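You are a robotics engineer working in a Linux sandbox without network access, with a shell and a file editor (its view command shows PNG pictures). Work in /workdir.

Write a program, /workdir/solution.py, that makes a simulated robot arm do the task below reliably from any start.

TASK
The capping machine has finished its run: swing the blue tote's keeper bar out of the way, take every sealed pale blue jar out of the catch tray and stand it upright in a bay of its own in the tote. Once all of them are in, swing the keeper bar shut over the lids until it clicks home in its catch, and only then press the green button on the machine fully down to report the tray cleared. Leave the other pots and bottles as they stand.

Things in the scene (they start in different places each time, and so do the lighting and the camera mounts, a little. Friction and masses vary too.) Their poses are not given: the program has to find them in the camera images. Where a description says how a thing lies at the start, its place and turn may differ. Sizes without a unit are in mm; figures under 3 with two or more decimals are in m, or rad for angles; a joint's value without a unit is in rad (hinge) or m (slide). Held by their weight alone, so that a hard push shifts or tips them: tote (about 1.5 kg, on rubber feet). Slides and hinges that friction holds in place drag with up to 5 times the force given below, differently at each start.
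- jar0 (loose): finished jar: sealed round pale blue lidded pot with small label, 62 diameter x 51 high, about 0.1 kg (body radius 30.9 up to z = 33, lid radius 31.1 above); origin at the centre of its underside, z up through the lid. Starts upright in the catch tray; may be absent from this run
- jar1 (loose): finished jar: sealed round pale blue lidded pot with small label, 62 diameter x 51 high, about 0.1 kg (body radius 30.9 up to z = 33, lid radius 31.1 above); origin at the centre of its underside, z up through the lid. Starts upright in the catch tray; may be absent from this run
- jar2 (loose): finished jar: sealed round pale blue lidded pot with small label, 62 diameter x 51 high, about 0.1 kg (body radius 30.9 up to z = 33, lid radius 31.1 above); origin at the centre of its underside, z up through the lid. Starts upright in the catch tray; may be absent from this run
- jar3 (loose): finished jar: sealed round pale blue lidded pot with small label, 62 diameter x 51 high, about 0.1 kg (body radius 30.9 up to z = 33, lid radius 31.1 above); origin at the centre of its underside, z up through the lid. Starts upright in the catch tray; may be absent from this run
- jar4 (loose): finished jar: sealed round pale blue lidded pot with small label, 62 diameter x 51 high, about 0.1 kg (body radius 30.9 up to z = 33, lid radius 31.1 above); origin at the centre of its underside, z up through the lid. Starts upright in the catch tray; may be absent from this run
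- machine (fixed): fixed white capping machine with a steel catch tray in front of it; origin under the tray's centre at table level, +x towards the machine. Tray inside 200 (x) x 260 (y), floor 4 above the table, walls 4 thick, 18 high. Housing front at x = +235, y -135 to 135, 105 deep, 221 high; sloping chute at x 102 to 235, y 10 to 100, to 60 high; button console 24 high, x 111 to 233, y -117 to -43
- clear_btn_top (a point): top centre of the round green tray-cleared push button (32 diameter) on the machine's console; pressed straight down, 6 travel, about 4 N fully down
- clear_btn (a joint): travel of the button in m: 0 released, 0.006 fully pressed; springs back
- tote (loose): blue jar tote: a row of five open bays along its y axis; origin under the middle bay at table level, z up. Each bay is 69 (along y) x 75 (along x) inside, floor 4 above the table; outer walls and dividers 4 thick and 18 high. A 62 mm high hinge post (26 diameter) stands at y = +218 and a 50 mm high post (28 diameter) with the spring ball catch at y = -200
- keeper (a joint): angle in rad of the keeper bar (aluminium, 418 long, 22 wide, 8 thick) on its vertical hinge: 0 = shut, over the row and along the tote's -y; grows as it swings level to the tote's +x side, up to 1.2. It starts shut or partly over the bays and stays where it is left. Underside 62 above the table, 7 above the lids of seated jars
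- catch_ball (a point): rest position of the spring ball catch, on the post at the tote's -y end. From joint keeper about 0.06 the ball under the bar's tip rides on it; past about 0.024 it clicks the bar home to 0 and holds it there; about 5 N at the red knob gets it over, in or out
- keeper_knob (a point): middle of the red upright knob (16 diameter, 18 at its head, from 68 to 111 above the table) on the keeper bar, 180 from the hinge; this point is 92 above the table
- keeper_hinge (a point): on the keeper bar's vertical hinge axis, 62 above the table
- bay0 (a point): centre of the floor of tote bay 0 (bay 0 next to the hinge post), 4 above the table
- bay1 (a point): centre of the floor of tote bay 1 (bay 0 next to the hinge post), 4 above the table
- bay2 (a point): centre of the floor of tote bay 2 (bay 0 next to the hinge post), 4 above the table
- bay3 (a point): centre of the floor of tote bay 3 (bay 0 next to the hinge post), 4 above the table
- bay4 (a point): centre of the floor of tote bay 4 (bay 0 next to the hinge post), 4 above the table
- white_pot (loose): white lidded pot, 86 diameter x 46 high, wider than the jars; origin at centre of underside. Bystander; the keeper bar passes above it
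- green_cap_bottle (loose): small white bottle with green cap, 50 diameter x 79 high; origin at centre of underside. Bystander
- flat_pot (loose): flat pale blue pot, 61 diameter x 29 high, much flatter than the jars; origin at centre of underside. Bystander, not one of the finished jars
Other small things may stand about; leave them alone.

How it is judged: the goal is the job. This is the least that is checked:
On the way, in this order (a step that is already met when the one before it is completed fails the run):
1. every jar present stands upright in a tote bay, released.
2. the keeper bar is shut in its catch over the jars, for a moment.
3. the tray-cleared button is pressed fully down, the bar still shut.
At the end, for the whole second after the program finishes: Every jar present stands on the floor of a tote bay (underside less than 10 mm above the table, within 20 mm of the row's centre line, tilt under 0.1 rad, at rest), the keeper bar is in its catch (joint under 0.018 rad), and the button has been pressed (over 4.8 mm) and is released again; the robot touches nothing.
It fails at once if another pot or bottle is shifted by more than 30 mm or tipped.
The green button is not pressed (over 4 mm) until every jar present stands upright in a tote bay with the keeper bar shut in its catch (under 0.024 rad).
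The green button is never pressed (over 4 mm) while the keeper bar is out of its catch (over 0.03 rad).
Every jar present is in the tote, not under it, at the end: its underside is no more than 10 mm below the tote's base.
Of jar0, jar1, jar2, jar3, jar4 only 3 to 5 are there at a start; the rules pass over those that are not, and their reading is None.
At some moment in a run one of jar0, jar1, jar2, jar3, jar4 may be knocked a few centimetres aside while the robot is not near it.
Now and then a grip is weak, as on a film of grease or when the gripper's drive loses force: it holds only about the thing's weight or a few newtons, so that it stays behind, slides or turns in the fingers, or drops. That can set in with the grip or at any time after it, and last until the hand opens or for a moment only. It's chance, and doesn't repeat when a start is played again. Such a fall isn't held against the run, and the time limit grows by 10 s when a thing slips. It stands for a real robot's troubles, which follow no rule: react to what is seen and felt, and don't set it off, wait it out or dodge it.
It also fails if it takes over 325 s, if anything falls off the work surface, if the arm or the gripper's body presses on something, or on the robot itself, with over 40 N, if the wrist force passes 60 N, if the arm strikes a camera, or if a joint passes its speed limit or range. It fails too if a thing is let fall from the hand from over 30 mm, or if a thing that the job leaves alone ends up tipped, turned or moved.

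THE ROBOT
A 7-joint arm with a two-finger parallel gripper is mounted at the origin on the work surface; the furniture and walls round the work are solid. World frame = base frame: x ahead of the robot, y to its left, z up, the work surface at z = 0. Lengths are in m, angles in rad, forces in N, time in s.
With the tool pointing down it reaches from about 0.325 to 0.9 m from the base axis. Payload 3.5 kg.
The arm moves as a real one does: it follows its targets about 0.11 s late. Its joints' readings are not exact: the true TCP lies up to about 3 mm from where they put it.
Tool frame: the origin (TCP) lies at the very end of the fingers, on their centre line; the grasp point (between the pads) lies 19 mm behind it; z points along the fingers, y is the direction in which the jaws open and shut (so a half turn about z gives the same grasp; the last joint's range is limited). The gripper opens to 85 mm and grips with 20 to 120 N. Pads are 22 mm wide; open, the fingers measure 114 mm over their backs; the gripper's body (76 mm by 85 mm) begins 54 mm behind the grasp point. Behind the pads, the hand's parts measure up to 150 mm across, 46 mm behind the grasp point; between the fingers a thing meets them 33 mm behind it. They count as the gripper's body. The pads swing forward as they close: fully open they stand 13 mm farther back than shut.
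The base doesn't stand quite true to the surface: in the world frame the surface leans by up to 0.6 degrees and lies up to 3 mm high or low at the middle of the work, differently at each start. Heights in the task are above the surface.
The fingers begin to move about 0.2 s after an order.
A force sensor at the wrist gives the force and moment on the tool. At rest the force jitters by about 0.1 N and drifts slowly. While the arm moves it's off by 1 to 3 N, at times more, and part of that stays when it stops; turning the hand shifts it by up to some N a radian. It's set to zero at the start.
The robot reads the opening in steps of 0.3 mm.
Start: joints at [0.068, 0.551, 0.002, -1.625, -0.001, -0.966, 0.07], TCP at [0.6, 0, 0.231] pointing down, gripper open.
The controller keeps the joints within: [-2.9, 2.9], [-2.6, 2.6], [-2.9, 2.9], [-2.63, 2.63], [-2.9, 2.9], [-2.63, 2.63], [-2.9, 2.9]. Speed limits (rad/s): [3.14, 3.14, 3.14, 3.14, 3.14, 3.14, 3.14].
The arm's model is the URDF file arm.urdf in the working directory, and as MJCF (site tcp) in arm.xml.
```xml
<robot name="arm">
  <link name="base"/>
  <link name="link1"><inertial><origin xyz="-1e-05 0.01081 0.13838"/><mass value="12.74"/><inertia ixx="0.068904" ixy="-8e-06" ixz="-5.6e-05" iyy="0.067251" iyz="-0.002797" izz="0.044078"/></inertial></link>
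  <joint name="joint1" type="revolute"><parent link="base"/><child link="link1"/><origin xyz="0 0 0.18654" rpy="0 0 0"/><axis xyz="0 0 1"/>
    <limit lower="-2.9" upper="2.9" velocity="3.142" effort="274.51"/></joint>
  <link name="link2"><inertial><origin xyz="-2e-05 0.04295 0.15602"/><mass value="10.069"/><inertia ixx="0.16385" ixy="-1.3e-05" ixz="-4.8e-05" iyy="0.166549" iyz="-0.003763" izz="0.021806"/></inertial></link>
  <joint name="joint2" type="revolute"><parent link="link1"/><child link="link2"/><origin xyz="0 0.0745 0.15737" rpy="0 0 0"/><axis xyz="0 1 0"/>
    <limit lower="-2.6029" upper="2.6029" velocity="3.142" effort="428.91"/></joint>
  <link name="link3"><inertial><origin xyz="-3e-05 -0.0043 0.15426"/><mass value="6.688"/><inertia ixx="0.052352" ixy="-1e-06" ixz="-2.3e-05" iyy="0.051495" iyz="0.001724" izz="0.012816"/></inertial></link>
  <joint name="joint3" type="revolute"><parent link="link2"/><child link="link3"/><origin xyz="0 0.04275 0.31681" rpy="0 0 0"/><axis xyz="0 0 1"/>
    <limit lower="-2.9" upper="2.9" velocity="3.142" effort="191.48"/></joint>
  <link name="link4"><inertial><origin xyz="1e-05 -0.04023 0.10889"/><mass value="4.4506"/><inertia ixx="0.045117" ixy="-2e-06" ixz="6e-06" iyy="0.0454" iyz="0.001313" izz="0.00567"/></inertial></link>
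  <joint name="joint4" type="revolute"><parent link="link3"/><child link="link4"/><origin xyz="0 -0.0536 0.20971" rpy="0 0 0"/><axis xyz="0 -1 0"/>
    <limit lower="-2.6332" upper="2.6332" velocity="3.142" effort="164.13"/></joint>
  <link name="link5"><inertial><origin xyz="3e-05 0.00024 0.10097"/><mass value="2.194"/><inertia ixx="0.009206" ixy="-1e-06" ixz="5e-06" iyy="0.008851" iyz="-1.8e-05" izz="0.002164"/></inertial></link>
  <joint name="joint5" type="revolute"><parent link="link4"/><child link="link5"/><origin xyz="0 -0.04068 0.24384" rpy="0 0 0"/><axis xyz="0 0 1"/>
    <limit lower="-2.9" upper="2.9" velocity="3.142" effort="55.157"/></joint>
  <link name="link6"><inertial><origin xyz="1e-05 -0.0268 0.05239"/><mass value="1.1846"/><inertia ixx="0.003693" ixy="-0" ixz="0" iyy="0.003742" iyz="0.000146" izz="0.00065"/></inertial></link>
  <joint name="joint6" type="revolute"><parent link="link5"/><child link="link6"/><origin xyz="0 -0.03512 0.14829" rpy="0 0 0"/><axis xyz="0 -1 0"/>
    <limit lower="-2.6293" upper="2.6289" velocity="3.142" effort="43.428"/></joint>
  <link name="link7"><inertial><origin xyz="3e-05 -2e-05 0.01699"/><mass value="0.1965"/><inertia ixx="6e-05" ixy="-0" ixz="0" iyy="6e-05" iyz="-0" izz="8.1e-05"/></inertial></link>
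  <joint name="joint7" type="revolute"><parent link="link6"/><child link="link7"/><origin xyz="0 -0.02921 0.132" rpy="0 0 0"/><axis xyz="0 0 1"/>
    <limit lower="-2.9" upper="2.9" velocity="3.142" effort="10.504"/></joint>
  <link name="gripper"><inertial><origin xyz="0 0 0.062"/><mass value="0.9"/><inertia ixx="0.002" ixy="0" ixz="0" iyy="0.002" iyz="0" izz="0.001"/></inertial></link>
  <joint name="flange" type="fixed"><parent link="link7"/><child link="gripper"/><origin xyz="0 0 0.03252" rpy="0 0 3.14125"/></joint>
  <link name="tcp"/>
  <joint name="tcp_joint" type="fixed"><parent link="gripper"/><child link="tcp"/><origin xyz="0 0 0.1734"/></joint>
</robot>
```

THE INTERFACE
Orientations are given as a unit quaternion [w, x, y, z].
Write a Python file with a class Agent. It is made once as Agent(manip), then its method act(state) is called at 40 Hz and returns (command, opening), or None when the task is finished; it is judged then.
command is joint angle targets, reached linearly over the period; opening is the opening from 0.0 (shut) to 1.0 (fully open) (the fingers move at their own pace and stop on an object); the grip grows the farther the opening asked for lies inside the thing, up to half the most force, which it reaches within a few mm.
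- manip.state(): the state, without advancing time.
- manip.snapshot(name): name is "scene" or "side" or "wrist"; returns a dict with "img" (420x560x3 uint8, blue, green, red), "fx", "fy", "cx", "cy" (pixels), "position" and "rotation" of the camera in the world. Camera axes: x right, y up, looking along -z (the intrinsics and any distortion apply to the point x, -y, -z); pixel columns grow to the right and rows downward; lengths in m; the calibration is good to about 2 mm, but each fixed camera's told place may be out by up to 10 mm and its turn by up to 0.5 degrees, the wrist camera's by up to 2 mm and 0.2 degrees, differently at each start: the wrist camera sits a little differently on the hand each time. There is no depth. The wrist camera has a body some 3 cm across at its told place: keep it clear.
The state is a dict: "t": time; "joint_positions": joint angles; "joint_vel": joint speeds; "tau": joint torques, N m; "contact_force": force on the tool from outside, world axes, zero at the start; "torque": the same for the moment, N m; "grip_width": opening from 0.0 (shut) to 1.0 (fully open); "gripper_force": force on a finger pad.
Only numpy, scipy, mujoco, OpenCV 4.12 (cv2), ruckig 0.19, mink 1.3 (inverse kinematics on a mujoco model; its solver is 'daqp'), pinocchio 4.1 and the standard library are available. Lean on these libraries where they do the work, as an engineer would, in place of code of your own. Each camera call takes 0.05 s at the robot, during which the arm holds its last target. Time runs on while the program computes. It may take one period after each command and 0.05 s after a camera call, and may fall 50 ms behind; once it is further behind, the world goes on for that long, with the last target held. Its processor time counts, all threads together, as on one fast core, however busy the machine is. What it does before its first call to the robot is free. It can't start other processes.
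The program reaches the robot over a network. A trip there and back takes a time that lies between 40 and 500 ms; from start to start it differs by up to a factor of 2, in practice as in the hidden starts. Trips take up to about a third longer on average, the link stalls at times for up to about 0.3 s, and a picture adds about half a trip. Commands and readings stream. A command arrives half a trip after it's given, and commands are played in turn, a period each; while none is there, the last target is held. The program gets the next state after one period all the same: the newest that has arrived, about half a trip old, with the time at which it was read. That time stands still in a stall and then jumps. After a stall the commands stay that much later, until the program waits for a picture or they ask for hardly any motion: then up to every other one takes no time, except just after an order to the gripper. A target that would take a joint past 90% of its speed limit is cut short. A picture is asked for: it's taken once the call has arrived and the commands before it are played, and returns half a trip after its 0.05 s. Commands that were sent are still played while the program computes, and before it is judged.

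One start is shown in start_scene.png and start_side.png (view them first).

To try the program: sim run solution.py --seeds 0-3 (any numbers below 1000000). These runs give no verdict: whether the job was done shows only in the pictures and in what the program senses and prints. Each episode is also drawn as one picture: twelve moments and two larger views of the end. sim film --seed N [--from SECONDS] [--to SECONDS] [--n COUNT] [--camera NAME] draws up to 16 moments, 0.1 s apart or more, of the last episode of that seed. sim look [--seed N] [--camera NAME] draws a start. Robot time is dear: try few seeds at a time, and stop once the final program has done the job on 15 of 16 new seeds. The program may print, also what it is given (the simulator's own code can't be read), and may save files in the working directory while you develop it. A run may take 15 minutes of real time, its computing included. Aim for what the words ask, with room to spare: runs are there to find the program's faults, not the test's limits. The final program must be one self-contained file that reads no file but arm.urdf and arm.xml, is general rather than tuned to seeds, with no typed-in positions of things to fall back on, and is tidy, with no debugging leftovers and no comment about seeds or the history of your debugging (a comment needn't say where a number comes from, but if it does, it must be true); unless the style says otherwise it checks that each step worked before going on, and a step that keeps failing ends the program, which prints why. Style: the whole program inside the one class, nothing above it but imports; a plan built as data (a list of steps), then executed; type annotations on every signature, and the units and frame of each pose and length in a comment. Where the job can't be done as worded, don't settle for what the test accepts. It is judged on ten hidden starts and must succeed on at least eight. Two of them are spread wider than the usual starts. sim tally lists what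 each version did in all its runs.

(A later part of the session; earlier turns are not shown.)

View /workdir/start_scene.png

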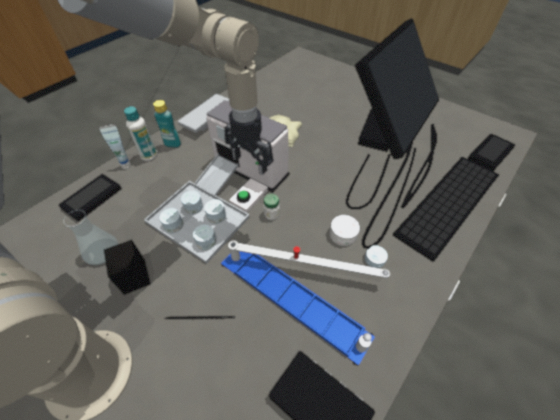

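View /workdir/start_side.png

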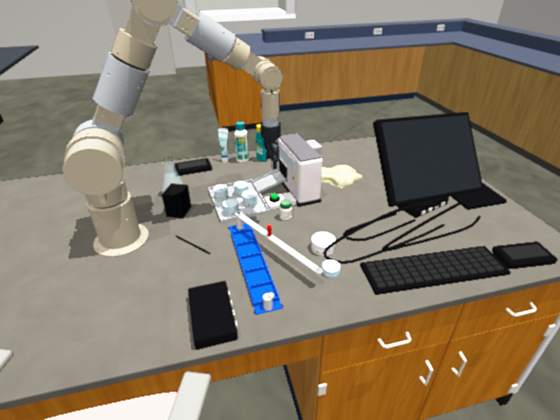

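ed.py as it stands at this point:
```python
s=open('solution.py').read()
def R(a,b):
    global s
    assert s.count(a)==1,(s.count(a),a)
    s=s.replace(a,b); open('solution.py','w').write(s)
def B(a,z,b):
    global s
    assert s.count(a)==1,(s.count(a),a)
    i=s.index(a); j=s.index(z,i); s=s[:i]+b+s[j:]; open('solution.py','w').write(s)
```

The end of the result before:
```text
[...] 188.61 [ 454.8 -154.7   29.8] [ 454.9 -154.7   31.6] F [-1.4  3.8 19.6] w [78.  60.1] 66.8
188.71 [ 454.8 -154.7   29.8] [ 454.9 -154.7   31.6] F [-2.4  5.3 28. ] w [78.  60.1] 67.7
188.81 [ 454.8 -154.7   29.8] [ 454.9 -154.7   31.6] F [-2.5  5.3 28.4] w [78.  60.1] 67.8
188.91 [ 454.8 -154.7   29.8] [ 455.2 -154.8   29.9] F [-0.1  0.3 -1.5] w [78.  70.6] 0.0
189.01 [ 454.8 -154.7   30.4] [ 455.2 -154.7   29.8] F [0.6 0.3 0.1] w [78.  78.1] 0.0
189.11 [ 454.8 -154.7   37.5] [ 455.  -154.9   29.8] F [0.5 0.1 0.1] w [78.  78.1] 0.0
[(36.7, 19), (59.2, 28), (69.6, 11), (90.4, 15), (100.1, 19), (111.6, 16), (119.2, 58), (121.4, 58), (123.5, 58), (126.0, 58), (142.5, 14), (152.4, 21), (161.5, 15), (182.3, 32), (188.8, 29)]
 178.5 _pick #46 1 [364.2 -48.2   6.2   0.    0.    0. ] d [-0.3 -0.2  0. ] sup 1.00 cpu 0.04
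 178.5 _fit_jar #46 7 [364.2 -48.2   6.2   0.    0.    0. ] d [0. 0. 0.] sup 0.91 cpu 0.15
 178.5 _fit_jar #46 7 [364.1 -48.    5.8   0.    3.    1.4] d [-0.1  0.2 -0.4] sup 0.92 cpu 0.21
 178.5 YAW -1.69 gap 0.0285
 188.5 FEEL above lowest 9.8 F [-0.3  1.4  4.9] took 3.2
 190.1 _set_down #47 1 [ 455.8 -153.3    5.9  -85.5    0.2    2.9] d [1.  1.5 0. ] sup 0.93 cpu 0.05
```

```bash
cd /workdir; python3 - <<'E'
from ed import *
R("CARRY_HEIGHT = 0.036","CARRY_HEIGHT = 0.043")
R("""    FEEL_LEAD = 0.002  # m that a command may run ahead of the newest reading near a contact
""","""    FEEL_LEADS = (0.0026, 0.0016)  # m a command may lead the readings: well above, near the goal
""")
R("""            lower = max(self.hand[2] - self.FEEL_SPEED * self.PERIOD, z - self.FEEL_LEAD, lowest)
""","""            lead = self.FEEL_LEADS[int(z < lowest + 0.014)]
            lower = max(self.hand[2] - self.FEEL_SPEED * self.PERIOD, z - lead, lowest)
""")
R("""        unloaded = self.state["contact_force"][2]  # N
        patience""","""        unloaded = min(self.state["contact_force"][2], 4.0)  # N; any more is not sensor drift
        patience""")
R("""            if z < lowest + 0.0008:
                break
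""","""            if z < lowest + 0.0008:
                return None
""")
R("""min(lower, self.hand[2])))
        return None""","""min(lower, self.hand[2])))
        raise self.StepFailed("the hand does not follow its commands")""")
R("seen[2] - 0.016, 9.0","seen[2] - 0.014, 9.0")
R("stop > seen[2] - 0.001","stop > seen[2] + 0.001")
R("""        yield from self._move(self._at_height(self.hand, seated_z + 0.025), self.SLOW)
""","""        yield from self._settle()
        self._check_grip()
        yield from self._move(self._at_height(self.hand, seated_z + 0.040), self.SLOW)
""")
R("stop < seated_z + 0.008","stop < seated_z + 0.010")
B("    def _withdraw(","    def _pick_order(",'''    def _withdraw(self) -> Generator:
        """After a failure: ease off, set down whatever is held, let go, and rise clear."""
        yield from self._wait(0.4)
        if np.linalg.norm(self.state["contact_force"]) > 10.0:  # N
            eased = np.r_[self._measured_hand()[:3], self.hand[3]]
            yield from self._move(eased, self.SLOW, self.lean, guarded=False)
        yield from self._settle()
        if self._held_width() > self.GRIP_WIDTH + 0.0015:
            yield from self._feel_down(self.GRIP_HEIGHT - 0.008, 4.0)
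            yield from self._set_jaws(self.RELEASE_WIDTH)
        elif self.width in (self.KNOB_CAGE, self.KNOB_SQUEEZE):
            yield from self._set_jaws(self.KNOB_FREE)
        yield from self._rise(self.HOVER)

    def _held_width(self) -> float:
        """The jaws' measured width (m) while they are shut on a jar, else 0."""
        return self.state["grip_width"] * self.FULL_WIDTH * (self.width == self.GRIP_WIDTH)

    def _check_grip(self) -> None:
        if self._held_width() < 2 * self.JAR_RADIUS - 0.004:
            raise self.StepFailed("the jar has slipped from the fingers")

''')
R("""        raise self.StepFailed("the hand does not follow its commands")""","        return None")
R("self._set_jaws(0.078)","self._set_jaws(self.RELEASE_WIDTH)")
R("self.width = 0.05\n","self.width = self.KNOB_FREE\n")
R("self._set_jaws(0.05)","self._set_jaws(self.KNOB_FREE)")
R("    GRIP_WIDTH = 0.050  #","    GRIP_WIDTH, RELEASE_WIDTH = 0.050, 0.078  #")
R("    KNOB_CAGE =","    KNOB_FREE = 0.046  # between the pads, coming and going\n    KNOB_CAGE =")
R("""            if spread is self.PERCH:
""","""            if not self._in_tray(pose) and not self._over_tote(pose):
                pose[2] -= self.FLOOR
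            if spread is self.PERCH:
""")
E
cat solution.py; awk 'length>100{print FILENAME": "FNR": "length}' solution.py
```

```text
from __future__ import annotations

from collections.abc import Callable, Generator, Sequence
from dataclasses import dataclass
from functools import partial
from itertools import product
from operator import itemgetter
from typing import Any

import cv2
import mink
import mujoco
import numpy as np
import ruckig
from scipy.ndimage import maximum_filter
from scipy.optimize import least_squares
from scipy.spatial.transform import Rotation


class Agent:
    """Moves the jars from the catch tray to the tote, shuts the keeper bar, presses the button.

    Lengths are in m, angles in rad, forces in N and times in s; px are image pixels.
    A thing's pose is [x, y, z, yaw, pitch, roll] of its origin in the world frame.
    A hand pose is [x, y, z, yaw] of the TCP in the world frame, the fingers pointing down.
    Whatever takes robot time is a generator that yields once per control period.
    """

    class StepFailed(Exception):
        """A step did not have its effect; the message says why."""

    @dataclass
    class Step:
        """One entry of the plan. Its action checks its own result, or raises StepFailed."""

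        name: str
        action: Callable[[], Generator]
        tries: int = 3

    @dataclass
    class View:
        """A picture, reduced to colour ratios that shadows leave alone, and its camera."""

        tints: dict[str, np.ndarray]  # scaled so that a step of 1 is a clear edge
        focal: np.ndarray  # px
        centre: np.ndarray  # px
        position: np.ndarray  # m, world, as told
        rotation: np.ndarray  # camera axes (right, down, ahead) in the world, as told
        hand: np.ndarray | None  # hand pose (m, rad, world); None for a fixed camera

    @dataclass
    class Match:
        """Points of a thing's outline and the edges found for them in one view."""

        view: Agent.View
        points: np.ndarray  # m, the thing's frame
        normals: np.ndarray  # outward, in the image
        edges: np.ndarray  # px
        expected: float  # how many edges there should have been

    # Robot.
    PERIOD = 0.025  # s
    FULL_WIDTH = 0.085  # m between the open pads
    CAMERA_XY = (0.081, 0.012)  # m, tool frame
    WRIST_TURN = 2.6  # rad of hand yaw allowed to either side of the arm's bearing
    FAST, CARRY, SLOW = 0.35, 0.22, 0.06  # m/s
    TURN_SPEEDS = (1.5, 0.5, 0.5)  # rad/s of the hand's yaw and lean
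    JOINT_SPEED = 2.2  # rad/s allowed in leaning moves
    FEEL_SPEED = 0.02  # m/s
    FEEL_LEADS = (0.0026, 0.0016)  # m a command may lead the readings: well above, near the goal
    BUMP_FORCE = 38.0  # N
    STIFFNESS = 10e3  # N/m, roughly, of the arm pressing down
    HOVER = 0.135  # m, world: TCP height for close looks, and the lowest for free moves
    LEAN_HOVER = 0.16  # m, world: TCP height at which the hand leans over with a lying jar
    MARGIN = 0.008  # m kept between the hand and whatever it passes
    # Spread of the wrist camera's errors: shift (m, tool frame), turn (rad, tool frame),
    # and lean of the whole hand (rad, about world x and y).
    MOUNT_SPREAD = (0.0015, 0.0015, 0.0005, 0.004, 0.004, 0.008, 0.004, 0.004)
    # Spread of a pose (m, rad) about its guess: standing flat, perhaps perched, on its side.
    SLIDE = (0.02, 0.02, 0.0, 0.0, 0.0, 0.0)
    PERCH = (0.02, 0.02, 0.02, 0.0, 0.2, 0.2)
    LIE = (0.02, 0.02, 0.02, 0.5, 0.3, 0.0)

    # Jars: m, heights above the jar's underside.
    FEWEST_JARS = 3
    JAR_RADIUS, JAR_HEIGHT = 0.0308, 0.051
    GRIP_HEIGHT = 0.021  # of the TCP
    GRIP_WIDTH, RELEASE_WIDTH = 0.050, 0.078  # asked of the jaws
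    LEANING = 0.13  # rad of measured tilt beyond which a jar is not standing flat
    SCOOP_LEAN, STAND_LEAN = 0.5, 0.95  # rad at most, to take a lying jar and to stand it up
    CARRY_HEIGHT = 0.043  # least height of a carried jar's underside above the table

    # Tote: m, tote frame.
    BAY_Y = (0.146, 0.073, 0.0, -0.073, -0.146)
    PLATE_Y = (-0.2146, 0.2405)  # ends of the base plate, measured in pictures
    FLOOR = 0.004  # of the bays, and of the tray in the machine frame
    HINGE_Y, CATCH_Y = 0.218, -0.200
    KNOB_ARM, BAR_LENGTH = 0.180, 0.418  # from the hinge
    KNOB_GRIP_Z = 0.084  # of the TCP
    KNOB_FREE = 0.046  # between the pads, coming and going
    KNOB_CAGE = 0.0195  # between the pads: the knob is led, not squeezed
    KNOB_SQUEEZE = 0.010  # asked of the jaws for a firm grip
    HOLD_DOWN = 18.0  # N on the knob while the bar crosses the catch
    BYPASS = ((-0.075, 0.262), (-0.075, 0.165), (0.0, 0.080))  # round the hinge, onto the row
    CATCH_ANGLE = 0.10  # rad: beyond it the bar is clear of the catch
    KEEPER_OPEN, KEEPER_SHUT = 1.03, 0.014  # rad: aimed at; the most that counts as shut

    # Machine: m, machine frame.
    TRAY_HALF = (0.104, 0.134)  # over the walls
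    BUTTON = (0.147, -0.080, 0.045)  # top centre, measured in pictures

    def __init__(self, manip: Any) -> None:
        self.manip = manip
        model = mujoco.MjModel.from_xml_path("arm.xml")
        self.commanded = mink.Configuration(model)
        self.measured = mink.Configuration(model)
        self.tcp_task = mink.FrameTask("tcp", "site", position_cost=1.0, orientation_cost=0.5)
        self.twist_task = mink.PostureTask(model, cost=np.array([0, 0, 0.01, 0, 0.003, 0, 0]))
        self.twist_task.set_target(np.zeros(model.nq))
        self.state: dict[str, Any] = {}
        self.hand = np.zeros(4)  # commanded hand pose (m, rad, world)
        self.lean = np.zeros(2)  # rad about world x and y: commanded lean off pointing down
        self.width = self.FULL_WIDTH  # m, commanded
        self.mount = np.zeros(len(self.MOUNT_SPREAD))  # camera errors, laid out as MOUNT_SPREAD

        # What has been seen: poses in m and rad, points in m, all in the world frame.
        self.tote: np.ndarray | None = None
        self.machine: np.ndarray | None = None
        self.keeper = 0.0  # rad
        self.bottles: list[np.ndarray] = []  # points
        self.lookalikes: list[np.ndarray] = []  # poses of pale things that are not jars
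        self.loose: list[np.ndarray] = []  # poses of the jars still to be stowed
        self.sightings: list[Agent.View] = []  # the latest survey pictures
        self.filled: set[int] = set()  # bays in which a jar was seen standing
        self.jar_count = 0
        self.jar_astray = False  # a jar may be somewhere other than in the tray or in its bay

        self.jar_shape = [np.vstack([  # m, jar frame; both rims are rounded
            self._cylinder(self.JAR_RADIUS - 0.001, 0.0, self.JAR_HEIGHT),
            self._cylinder(self.JAR_RADIUS, 0.002, self.JAR_HEIGHT - 0.002)])]
        self.program = self._run()

    def act(self, state: dict[str, Any]) -> tuple[np.ndarray, float] | None:
        self.state = state
        try:
            next(self.program)
        except StopIteration:
            return None
        return self.commanded.q, self.width / self.FULL_WIDTH

    # ------------------------------------------------------------------ plan

    def _run(self) -> Generator:
        self.commanded.update(np.array(self.state["joint_positions"]))
        self.hand = self._measured_hand()
        survey = [
            self.Step("find the tote", self._find_tote),
            self.Step("find the machine", self._find_machine),
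            self.Step("count the jars", self._count_jars),
        ]
        if (yield from self._execute(survey)) and (yield from self._execute(self._plan())):
            print(f"Done: {self.jar_count} jars stowed, keeper bar shut, button pressed.")

    def _plan(self) -> list[Agent.Step]:
        return [
            self.Step("open the keeper bar", self._open_keeper),
            *(self.Step(f"stow jar {n}", partial(self._stow_jars, n), tries=5)
              for n in range(1, self.jar_count + 1)),
            self.Step("check that every jar is in", self._check_cleared),
            self.Step("shut the keeper bar", self._shut_keeper, tries=4),
            self.Step("press the button", self._press_button),
        ]

    def _execute(self, plan: list[Agent.Step]) -> Generator[None, None, bool]:
        """Carry out the steps in turn; stop at one that keeps failing."""
        for step in plan:
            for attempt in range(1, step.tries + 1):
                try:
                    yield from step.action()
                    break
                except self.StepFailed as why:
                    print(f"{self.state['t']:.0f} s: '{step.name}', try {attempt}: {why}")
                    yield from self._withdraw()
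            else:
                print(f"Stopped: '{step.name}' failed {step.tries} times.")
                return False
        return True

    # ----------------------------------------------------------------- steps

    def _find_tote(self) -> Generator:
        """Find the tote from afar, then measure it and calibrate the wrist camera on it."""
        yield from self._rise(0.36)
        blobs = [blob for name in ("scene", "side")
                 for blob in self._blobs(self._snap(name), "blue", 2.0, 0.01)
                 if 0.06 < blob[1] < 0.15 and 0.38 < blob[2] < 0.52]
        if not blobs:
            raise self.StepFailed("no blue tote in sight")
        middle, _, _, heading = blobs[0]
        rough = np.r_[middle[:2], 0.0, heading % np.pi - np.pi / 2, 0.0, 0.0]
        views = [(yield from self._look(self._hand_at(rough, (0.03, 0.0, 0.38), 0.0)))]
        self._orient_tote(views[0])
        # Points in m and turns in rad, tote frame.
        for point, turn in (((0.0, -0.06, 0.33), -np.pi / 2), ((0.0, -0.15, 0.16), 0.0),
                            ((0.0, 0.17, 0.16), 0.0), ((0.0, 0.10, 0.33), np.pi / 2)):
            views.append((yield from self._look(self._hand_at(self.tote, point, turn))))
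        self._measure_tote(views, calibrate=True)
        self.sightings = views

    def _find_machine(self) -> Generator:
        """Find the button, the turn of the machine about it, and the bottle near by."""
        hinge = self._place(self.tote, (0.0, self.HINGE_Y, 0.0))
        overview = yield from self._look(np.r_[hinge[:2] + (0.17, 0.10), 0.50, 0.0])
        button = self._find_button([overview, self._snap("side"), self._snap("scene")])
        closer = yield from self._look(np.r_[button[:2] + (-0.03, 0.04), 0.36, 0.0])
        self.machine = self._turn_machine([overview, closer], self._find_button([closer]))
        self.bottles = [blob[0] for view in (overview, closer)
                        for blob in self._blobs(view, "green", 1.2, 0.075) if 0.036 < blob[1] < 0.065]
        self.lookalikes = [jar for view in (overview, *self.sightings)
                           for jar in self._find_jars([view], self._bench_grid(), self.SLIDE)
                           if not self._in_tray(jar) and not self._over_tote(jar)]
        self.sightings = [closer]

    def _count_jars(self) -> Generator:
        """See the tray from two sides, which also tells how high its floor lies."""
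        views = [*self.sightings, (yield from self._look_at_tray())]
        self.loose = self._jars_in_tray(views, (0.02, 0.02, 0.005, 0, 0, 0))
        if not self.FEWEST_JARS <= len(self.loose) <= len(self.BAY_Y):
            raise self.StepFailed(f"{len(self.loose)} jars seen in the tray")
        self.jar_count = len(self.loose)
        self.machine[2] = np.median([jar[2] for jar in self.loose]) - self.FLOOR

    def _open_keeper(self) -> Generator:
        goal = self.KEEPER_OPEN  # rad
        for angle in np.arange(self.KEEPER_OPEN, self.keeper, -0.01):
            if any(np.linalg.norm(self._bar(angle)[:, :2] - bottle[:2], axis=1).min() < 0.048
                   for bottle in self.bottles):
                goal = angle
        yield from self._take_knob()
        if self.keeper < self.CATCH_ANGLE:
            yield from self._cross_catch(self.CATCH_ANGLE)
        yield from self._lead_knob(goal, 0.45)
        yield from self._leave_knob()
        if self.keeper < goal - 0.06:
            raise self.StepFailed(f"the bar stands at {self.keeper:.2f} rad, not {goal:.2f}")

    def _stow_jars(self, count: int) -> Generator:
        """Move jars to the tote until `count` bays are filled."""
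        while len(self.filled) < count:
            yield from self._update_jars()
            if len(self.filled) >= count:
                break
            self.jar_astray = True
            if len(self.filled) + len(self.loose) < self.jar_count:
                yield from self._stand_up(self._find_fallen())
                raise self.StepFailed("a jar lay on its side and was put back in the tray")
            jar = min(self.loose, key=self._pick_order)
            self.loose = [other for other in self.loose if other is not jar]
            bay = max(set(range(len(self.BAY_Y))) - self.filled)
            yield from self._pick(jar)
            yield from self._carry(bay)
            yield from self._set_down(bay)
            self.filled.add(bay)
            self.jar_astray = False

    def _check_cleared(self) -> Generator:
        yield from self._take_stock()
        if len(self.filled) < self.jar_count:
            yield from self._stow_jars(self.jar_count)
            yield from self._take_stock()
        if len(self.filled) < self.jar_count or any(map(self._in_tray, self.loose)):
            raise self.StepFailed(f"{len(self.filled)} of {self.jar_count} jars stand in bays")

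    def _shut_keeper(self) -> Generator:
        yield from self._take_knob()
        yield from self._lead_knob(min(self.CATCH_ANGLE, self.keeper), 0.45)
        yield from self._cross_catch(0.0)
        yield from self._leave_knob()
        if self.keeper > self.KEEPER_SHUT:
            raise self.StepFailed(f"the bar stands at {self.keeper:.3f} rad, out of its catch")

    def _press_button(self) -> Generator:
        button = self._place(self.machine, self.BUTTON)  # m, world
        yaw, _ = self._roomiest_yaw(button - (0.0, 0.0, 0.01), 0.0, self._yaws(button))
        view = yield from self._look(np.r_[button[:2], self.HOVER, yaw])
        seen, support = self._fit([view], [self._cylinder(0.0157, -0.008, 0.0)], "green",
                                  np.r_[button, 0, 0, 0], self.SLIDE, reach=20)
        if support < 0.5:
            raise self.StepFailed("the button is not where it was seen")
        yield from self._set_jaws(0.0)
        yield from self._move(np.r_[seen[:2], seen[2] + 0.010, yaw], self.CARRY)
        stop = yield from self._feel_down(seen[2] - 0.014, 9.0)
        yield from self._wait(0.4)
        yield from self._rise(self.HOVER)
        yield from self._settle()
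        if stop is None or stop > seen[2] + 0.001:
            raise self.StepFailed("the button was not felt to go down to its stop")

    # ---------------------------------------------------------- manipulation

    def _take_knob(self) -> Generator:
        """Take a close look at the knob and close the fingers loosely round it."""
        view = yield from self._look(self._at_height(self._knob_hand(self.keeper), 0.17))
< truncated lines 304-935 >
...hand: np.ndarray, z: float) -> np.ndarray:
        """The hand pose moved to height z (m, world)."""
        return np.r_[hand[:2], z, hand[3]]

    def _hand_at(self, pose: np.ndarray, point: Sequence[float], turn: float) -> np.ndarray:
        """The hand pose (world) at a point (m) and turn (rad) in the frame of `pose`."""
        tcp = self._place(pose, point)
        bearing = np.arctan2(tcp[1], tcp[0])
        twist = (pose[3] + turn - bearing + np.pi) % (2 * np.pi) - np.pi
        return np.r_[tcp, bearing + np.clip(twist, -self.WRIST_TURN, self.WRIST_TURN)]

    def _knob_hand(self, angle: float) -> np.ndarray:
        """The hand pose (world) round the knob at a keeper angle (rad), jaws across the bar."""
        point = (self.KNOB_ARM * np.sin(angle), self.HINGE_Y - self.KNOB_ARM * np.cos(angle),
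                 self.KNOB_GRIP_Z)
        return self._hand_at(self.tote, point, angle - np.pi / 2)

    def _keeper_angle(self, point: np.ndarray) -> float:
        """The keeper angle (rad) at which the bar points at a point (m, world)."""
        x, y, _ = self._local(self.tote, point)
        return float(np.arctan2(x, self.HINGE_Y - y))

    def _bar(self, angle: float) -> np.ndarray:
        """Points (m, world) along the top of the keeper bar at an angle (rad)."""
        along = np.linspace(0.0, self.BAR_LENGTH, 43)[:, None]
        points = (0.0, self.HINGE_Y, 0.072) + along * (np.sin(angle), -np.cos(angle), 0.0)
        return self._place(self.tote, points)

    def _seat(self, bay: int) -> np.ndarray:
        """The pose (world) of a jar that stands in the middle of a bay."""
        return np.r_[self._place(self.tote, (0.0, self.BAY_Y[bay], self.FLOOR)), self.tote[3:]]

    def _bay_of(self, jar: np.ndarray) -> int | None:
        """The bay on whose floor a jar (pose, world) stands, if any."""
        middle = self._place(jar, (0.0, 0.0, self.JAR_HEIGHT / 2))
        for bay in range(len(self.BAY_Y)):
            off = self._local(self._seat(bay), middle) - (0.0, 0.0, self.JAR_HEIGHT / 2)
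            if np.all(np.abs(off) < (0.010, 0.007, 0.006)) and np.hypot(*jar[4:]) < self.LEANING:
                return bay
        return None

    def _over_tote(self, jar: np.ndarray) -> bool:
        """Whether a pose or point (m, world) lies over the tote or next to it."""
        return bool(np.all(np.abs(self._local(self.tote, jar[:3])[:2]) < (0.06, 0.27)))

    def _in_tray(self, jar: np.ndarray) -> bool:
        """Whether a pose or point (m, world) lies over the tray."""
        return bool(np.all(np.abs(self._local(self.machine, jar[:3])[:2]) < self.TRAY_HALF))

    # -------------------------------------------------------------- clearance

    def _obstacles(self) -> np.ndarray:
        """What is known to stand about, as upright posts: rows [x, y, top, radius] (m, world)."""
        groups = [(self._bar(self.keeper), 0.012),
                  (self._place(self.tote, (0.0, self.HINGE_Y, 0.078)), 0.016),
                  (self._place(self.tote, (0.0, self.CATCH_Y, 0.066)), 0.014),
                  (np.r_[self._knob_hand(self.keeper)[:2], 0.113], 0.009)]
        groups += [(np.r_[bottle[:2], 0.082], 0.028) for bottle in self.bottles]
        groups += [(jar[:3] + (0.0, 0.0, self.JAR_HEIGHT), self.JAR_RADIUS)
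                   for jar in (*self.loose, *self.lookalikes, *map(self._seat, self.filled))]
        housing = self._rim((0.2875, 0.0), (0.0525, 0.135), 0.221)  # m, machine frame
        chute = self._rim((0.1685, 0.055), (0.0665, 0.045), 0.060)
        groups += [(self._place(self.machine, housing), 0.004),
                   (self._place(self.machine, chute), 0.002),
                   (self._place(self.machine, self.BUTTON) - (0.0, 0.0, 0.02), 0.024)]
        return np.vstack([np.insert(np.atleast_2d(points), 3, radius, axis=1)
                          for points, radius in groups])

    def _hand_discs(self, hand: np.ndarray, width: float, laden: bool,
                    lean: Sequence[float] = (0.0, 0.0)) -> np.ndarray:
        """The hand at a pose and jaw width (m), as rows [x, y, underside, radius] (m, world)."""
        finger, knuckle = width / 2 + 0.004, 0.040 + 0.16 * width  # m, tool frame
        discs = np.array([(0.0, finger, 0.0, 0.013), (0.0, -finger, 0.0, 0.013),
                          (0.0, knuckle, -0.042, 0.022), (0.0, -knuckle, -0.042, 0.022),
                          (0.0, 0.0, -0.070, 0.050), (0.0, 0.0, -0.130, 0.050),
                          (*self.CAMERA_XY, -0.115, 0.028),
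                          *[(0.0, 0.0, self.GRIP_HEIGHT + 0.008, self.JAR_RADIUS)] * laden])
        discs[:, :3] = discs[:, :3] @ self._tool_axes(hand[3], lean).T + hand[:3]
        discs[:, 2] -= 0.8 * discs[:, 3] * np.sin(np.hypot(*lean))  # a leaning disc's low edge
        return discs

    @staticmethod
    def _gap(discs: np.ndarray, posts: np.ndarray) -> float:
        """The least level gap (m) between hand discs and the posts that reach up to them."""
        gaps = (np.linalg.norm(discs[:, None, :2] - posts[:, :2], axis=2)
                - discs[:, None, 3] - posts[:, 3])
        return float(gaps[discs[:, None, 2] < posts[:, 2] + 0.005].min(initial=1.0))

    def _clear_height(self, start: np.ndarray, goal: np.ndarray, lowest: float,
                      laden: bool) -> float:
        """The least TCP height (m, world) from `lowest` up that frees the way between two poses."""
        posts, height = self._obstacles(), lowest
        width = 2 * self.JAR_RADIUS if laden else self.FULL_WIDTH
        for hand in np.linspace(start, goal, 30):
            while self._gap(self._hand_discs(self._at_height(hand, height), width, laden),
                            posts) < self.MARGIN:
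                height += 0.005
        return height

    def _yaws(self, point: np.ndarray) -> np.ndarray:
        """Hand yaws (rad, world) within reach at a point (m, world), the nearest first."""
        yaws = np.arctan2(point[1], point[0]) + np.linspace(-self.WRIST_TURN, self.WRIST_TURN, 61)
        return yaws[np.argsort(np.abs(yaws - self.hand[3]))]

    def _roomiest_yaw(self, tcp: np.ndarray, width: float, yaws: np.ndarray) -> tuple[float, float]:
        """The yaw (rad) that gives the hand room at a point (m, world), and that room (m).

        Earlier yaws win ties. In the tray the hand is also kept from overhanging it,
        where unknown things may stand.
        """
        posts, choices = self._obstacles(), []
        posts = posts[np.linalg.norm(posts[:, :2] - tcp[:2], axis=1) > 0.015]  # not the target
        for yaw in yaws:
            discs = self._hand_discs(np.r_[tcp, yaw], width, False)
            gap = self._gap(discs, posts)
            score = min(gap, 0.02) - 0.001 * abs(yaw - yaws[0])
            if self._in_tray(tcp):
                spans = np.abs(self._local(self.machine, discs[:, :3])[:, :2]) + discs[:, 3:]
                score -= 0.2 * max((spans - self.TRAY_HALF).max(), 0.0)
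            choices.append((min(gap, 0.006), score, float(yaw), gap))
        return max(choices)[2:]

    def _grip_yaw(self, jar: np.ndarray) -> tuple[float, float]:
        """The hand yaw (rad, world) for gripping a jar (pose, world), and the room it leaves (m)."""
        tcp = jar[:3] + (0.0, 0.0, self.GRIP_HEIGHT)  # m, world
        yaws = self._yaws(tcp)
        if np.hypot(*jar[4:]) > self.LEANING:  # jaws across the lean keep both fingers high
            lean = self._place(jar, (0.0, 0.0, 1.0)) - jar[:3]
            across = np.abs(np.sin(yaws - np.arctan2(lean[1], lean[0]))) < 0.4
            yaw, gap = self._roomiest_yaw(tcp, self.FULL_WIDTH, yaws[across])
            if gap > self.MARGIN:
                return yaw, gap
        return self._roomiest_yaw(tcp, self.FULL_WIDTH, yaws)

    # ----------------------------------------------------------------- motion

    def _measured_hand(self) -> np.ndarray:
        """The hand pose (m, rad, world) by the newest joint readings."""
        self.measured.update(np.array(self.state["joint_positions"]))
        tcp = self.measured.get_transform_frame_to_world("tcp", "site").as_matrix()
        return np.r_[tcp[:3, 3], np.arctan2(tcp[1, 0], tcp[0, 0])]

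    def _solve(self, arm: mink.Configuration, hand: np.ndarray, lean: Sequence[float]) -> None:
        """Bring a model of the arm to a nearby hand pose (m, rad, world) and lean (rad, world)."""
        axes = mink.SO3.from_matrix(self._tool_axes(hand[3], lean))
        self.tcp_task.set_target(mink.SE3.from_rotation_and_translation(axes, hand[:3]))
        for _ in range(3):
            step = mink.solve_ik(arm, [self.tcp_task, self.twist_task], 1.0, "daqp", 1e-6)
            arm.integrate_inplace(step, 1.0)

    def _can_reach(self, hand: np.ndarray, lean: Sequence[float]) -> bool:
        """Whether the hand can come down to a pose (m, rad, world) with a lean (rad, world).

        On the way the joints must stay off their limits and move smoothly.
        """
        arm = mink.Configuration(self.commanded.model, self.commanded.q)
        high = self._at_height(hand, self.LEAN_HOVER)
        poses = [np.r_[self.hand, self.lean], np.r_[high, 0, 0], np.r_[high, lean], np.r_[hand, lean]]
        strides = 0.1 * np.r_[[self.CARRY] * 3, self.TURN_SPEEDS]  # m and rad per 0.1 s
        for start, goal in zip(poses, poses[1:]):
            for pose in np.linspace(start, goal, 2 + int(np.max(np.abs(goal - start) / strides))):
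                before = arm.q
                self._solve(arm, pose[:4], pose[4:])
                if (np.abs(arm.q - before).max() > 0.1 * self.JOINT_SPEED
                        or np.any(np.abs(arm.q) > arm.model.jnt_range[:, 1] - 0.02)):
                    return False
        return True

    def _command(self, hand: np.ndarray) -> Generator:
        """Ask for a hand pose (m, rad, world) for one period."""
        self.hand = np.array(hand, dtype=float)
        self._solve(self.commanded, self.hand, self.lean)
        yield

    def _profile(self, start: Sequence[float], goal: Sequence[float],
                 speeds: np.ndarray) -> list[list[float]]:
        """A straight, jerk-limited move from rest to rest, one point per period."""
        task, path = ruckig.InputParameter(len(start)), ruckig.Trajectory(len(start))
        task.current_position, task.target_position = list(start), list(goal)
        task.max_velocity = list(speeds)
        task.max_acceleration, task.max_jerk = list(3.5 * speeds), list(25.0 * speeds)
        task.synchronization = ruckig.Synchronization.Phase
        ruckig.Ruckig(len(start)).calculate(task, path)
        return [path.at_time(min(time + self.PERIOD, path.duration))[0]
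                for time in np.arange(0.0, path.duration, self.PERIOD)]

    def _move(self, goal: np.ndarray, speed: float, lean: Sequence[float] = (0.0, 0.0),
              guarded: bool = True) -> Generator:
        """Go straight to a hand pose (m, rad, world) and lean (rad, world) at a speed (m/s)."""
        origin = np.r_[self.hand, self.lean]
        span = np.round(np.r_[goal, lean] - origin, 6)
        for offset in self._profile(np.zeros(6), span, np.r_[[speed] * 3, self.TURN_SPEEDS]):
            hand, self.lean = np.split(origin + offset, [4])
            yield from self._command(hand)
            if guarded:
                self._check_force()

    def _check_force(self) -> None:
        force = np.linalg.norm(self.state["contact_force"])  # N
        if force > self.BUMP_FORCE:
            raise self.StepFailed(f"the hand met a force of {force:.0f} N")

    def _rise(self, z: float) -> Generator:
        """Go straight up to height z (m, world), if below it."""
        if self.hand[2] < z - 1e-4:
            yield from self._move(self._at_height(self.hand, z), self.FAST, guarded=False)

    def _travel(self, goal: np.ndarray) -> Generator:
        """Go to a hand pose (m, rad, world) over whatever is known to be in the way."""
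        height = self.HOVER
        if self.machine is not None:
            height = self._clear_height(self.hand, goal, height, False)
        yield from self._rise(height)
        yield from self._move(self._at_height(goal, max(height, goal[2])), self.FAST)
        yield from self._move(goal, self.FAST)

    def _feel_down(self, lowest: float, force: float) -> Generator[None, None, float | None]:
        """Lower the TCP until it is pushed back with `force` (N), at most to `lowest` (m, world).

        The command keeps just ahead of the readings, so a slow link cannot make it press hard.
        Returns the height (m, world) at which it was stopped, or None if it met nothing.
        """
        yield from self._settle()
        unloaded = min(self.state["contact_force"][2], 4.0)  # N; any more is not sensor drift
        patience = 3.0  # s of holding still
        while patience > 0:
            z = self._measured_hand()[2]
            if self.state["contact_force"][2] - unloaded > force:
                return z
            if z < lowest + 0.0008:
                return None
            lead = self.FEEL_LEADS[int(z < lowest + 0.014)]
            lower = max(self.hand[2] - self.FEEL_SPEED * self.PERIOD, z - lead, lowest)
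            patience = 3.0 if lower < self.hand[2] - 1e-4 else patience - self.PERIOD
            yield from self._command(self._at_height(self.hand, min(lower, self.hand[2])))
        return None

    def _wait(self, duration: float) -> Generator:
        """Hold still for a duration (s)."""
        for _ in range(round(duration / self.PERIOD)):
            yield

    def _settle(self, longest: float = 2.0) -> Generator:
        """Hold still until the readings show the arm at rest on target, at most `longest` (s)."""
        yield from self._wait(0.35)
        for _ in np.arange(0.35, longest, self.PERIOD):
            lag = np.abs(self.state["joint_positions"] - self.commanded.q).max()  # rad
            if lag < 0.004 and np.abs(self.state["joint_vel"]).max() < 0.012:
                return
            yield

    def _set_jaws(self, width: float, speed: float = 1.0) -> Generator:
        """Ask for a width (m) at a speed (m/s); wait until the fingers are there or are stopped."""
        first = last = self.state["grip_width"] * self.FULL_WIDTH  # m
        periods = int(abs(width - self.width) / (speed * self.PERIOD))
        for self.width in np.linspace(self.width, width, periods + 2)[1:]:
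            yield
        asked = changed = self.state["t"]  # s
        while self.state["t"] < asked + 3.0:
            yield
            now = self.state["grip_width"] * self.FULL_WIDTH
            if abs(now - last) > 0.0005:
                last, changed = now, self.state["t"]
            stopped = abs(now - first) > 0.003 and self.state["t"] > changed + 0.25
            if stopped or abs(now - width) < 0.001:
                return
solution.py: 218: 102
solution.py: 378: 103
solution.py: 835: 103
solution.py: 1058: 101
solution.py: 1092: 102
```

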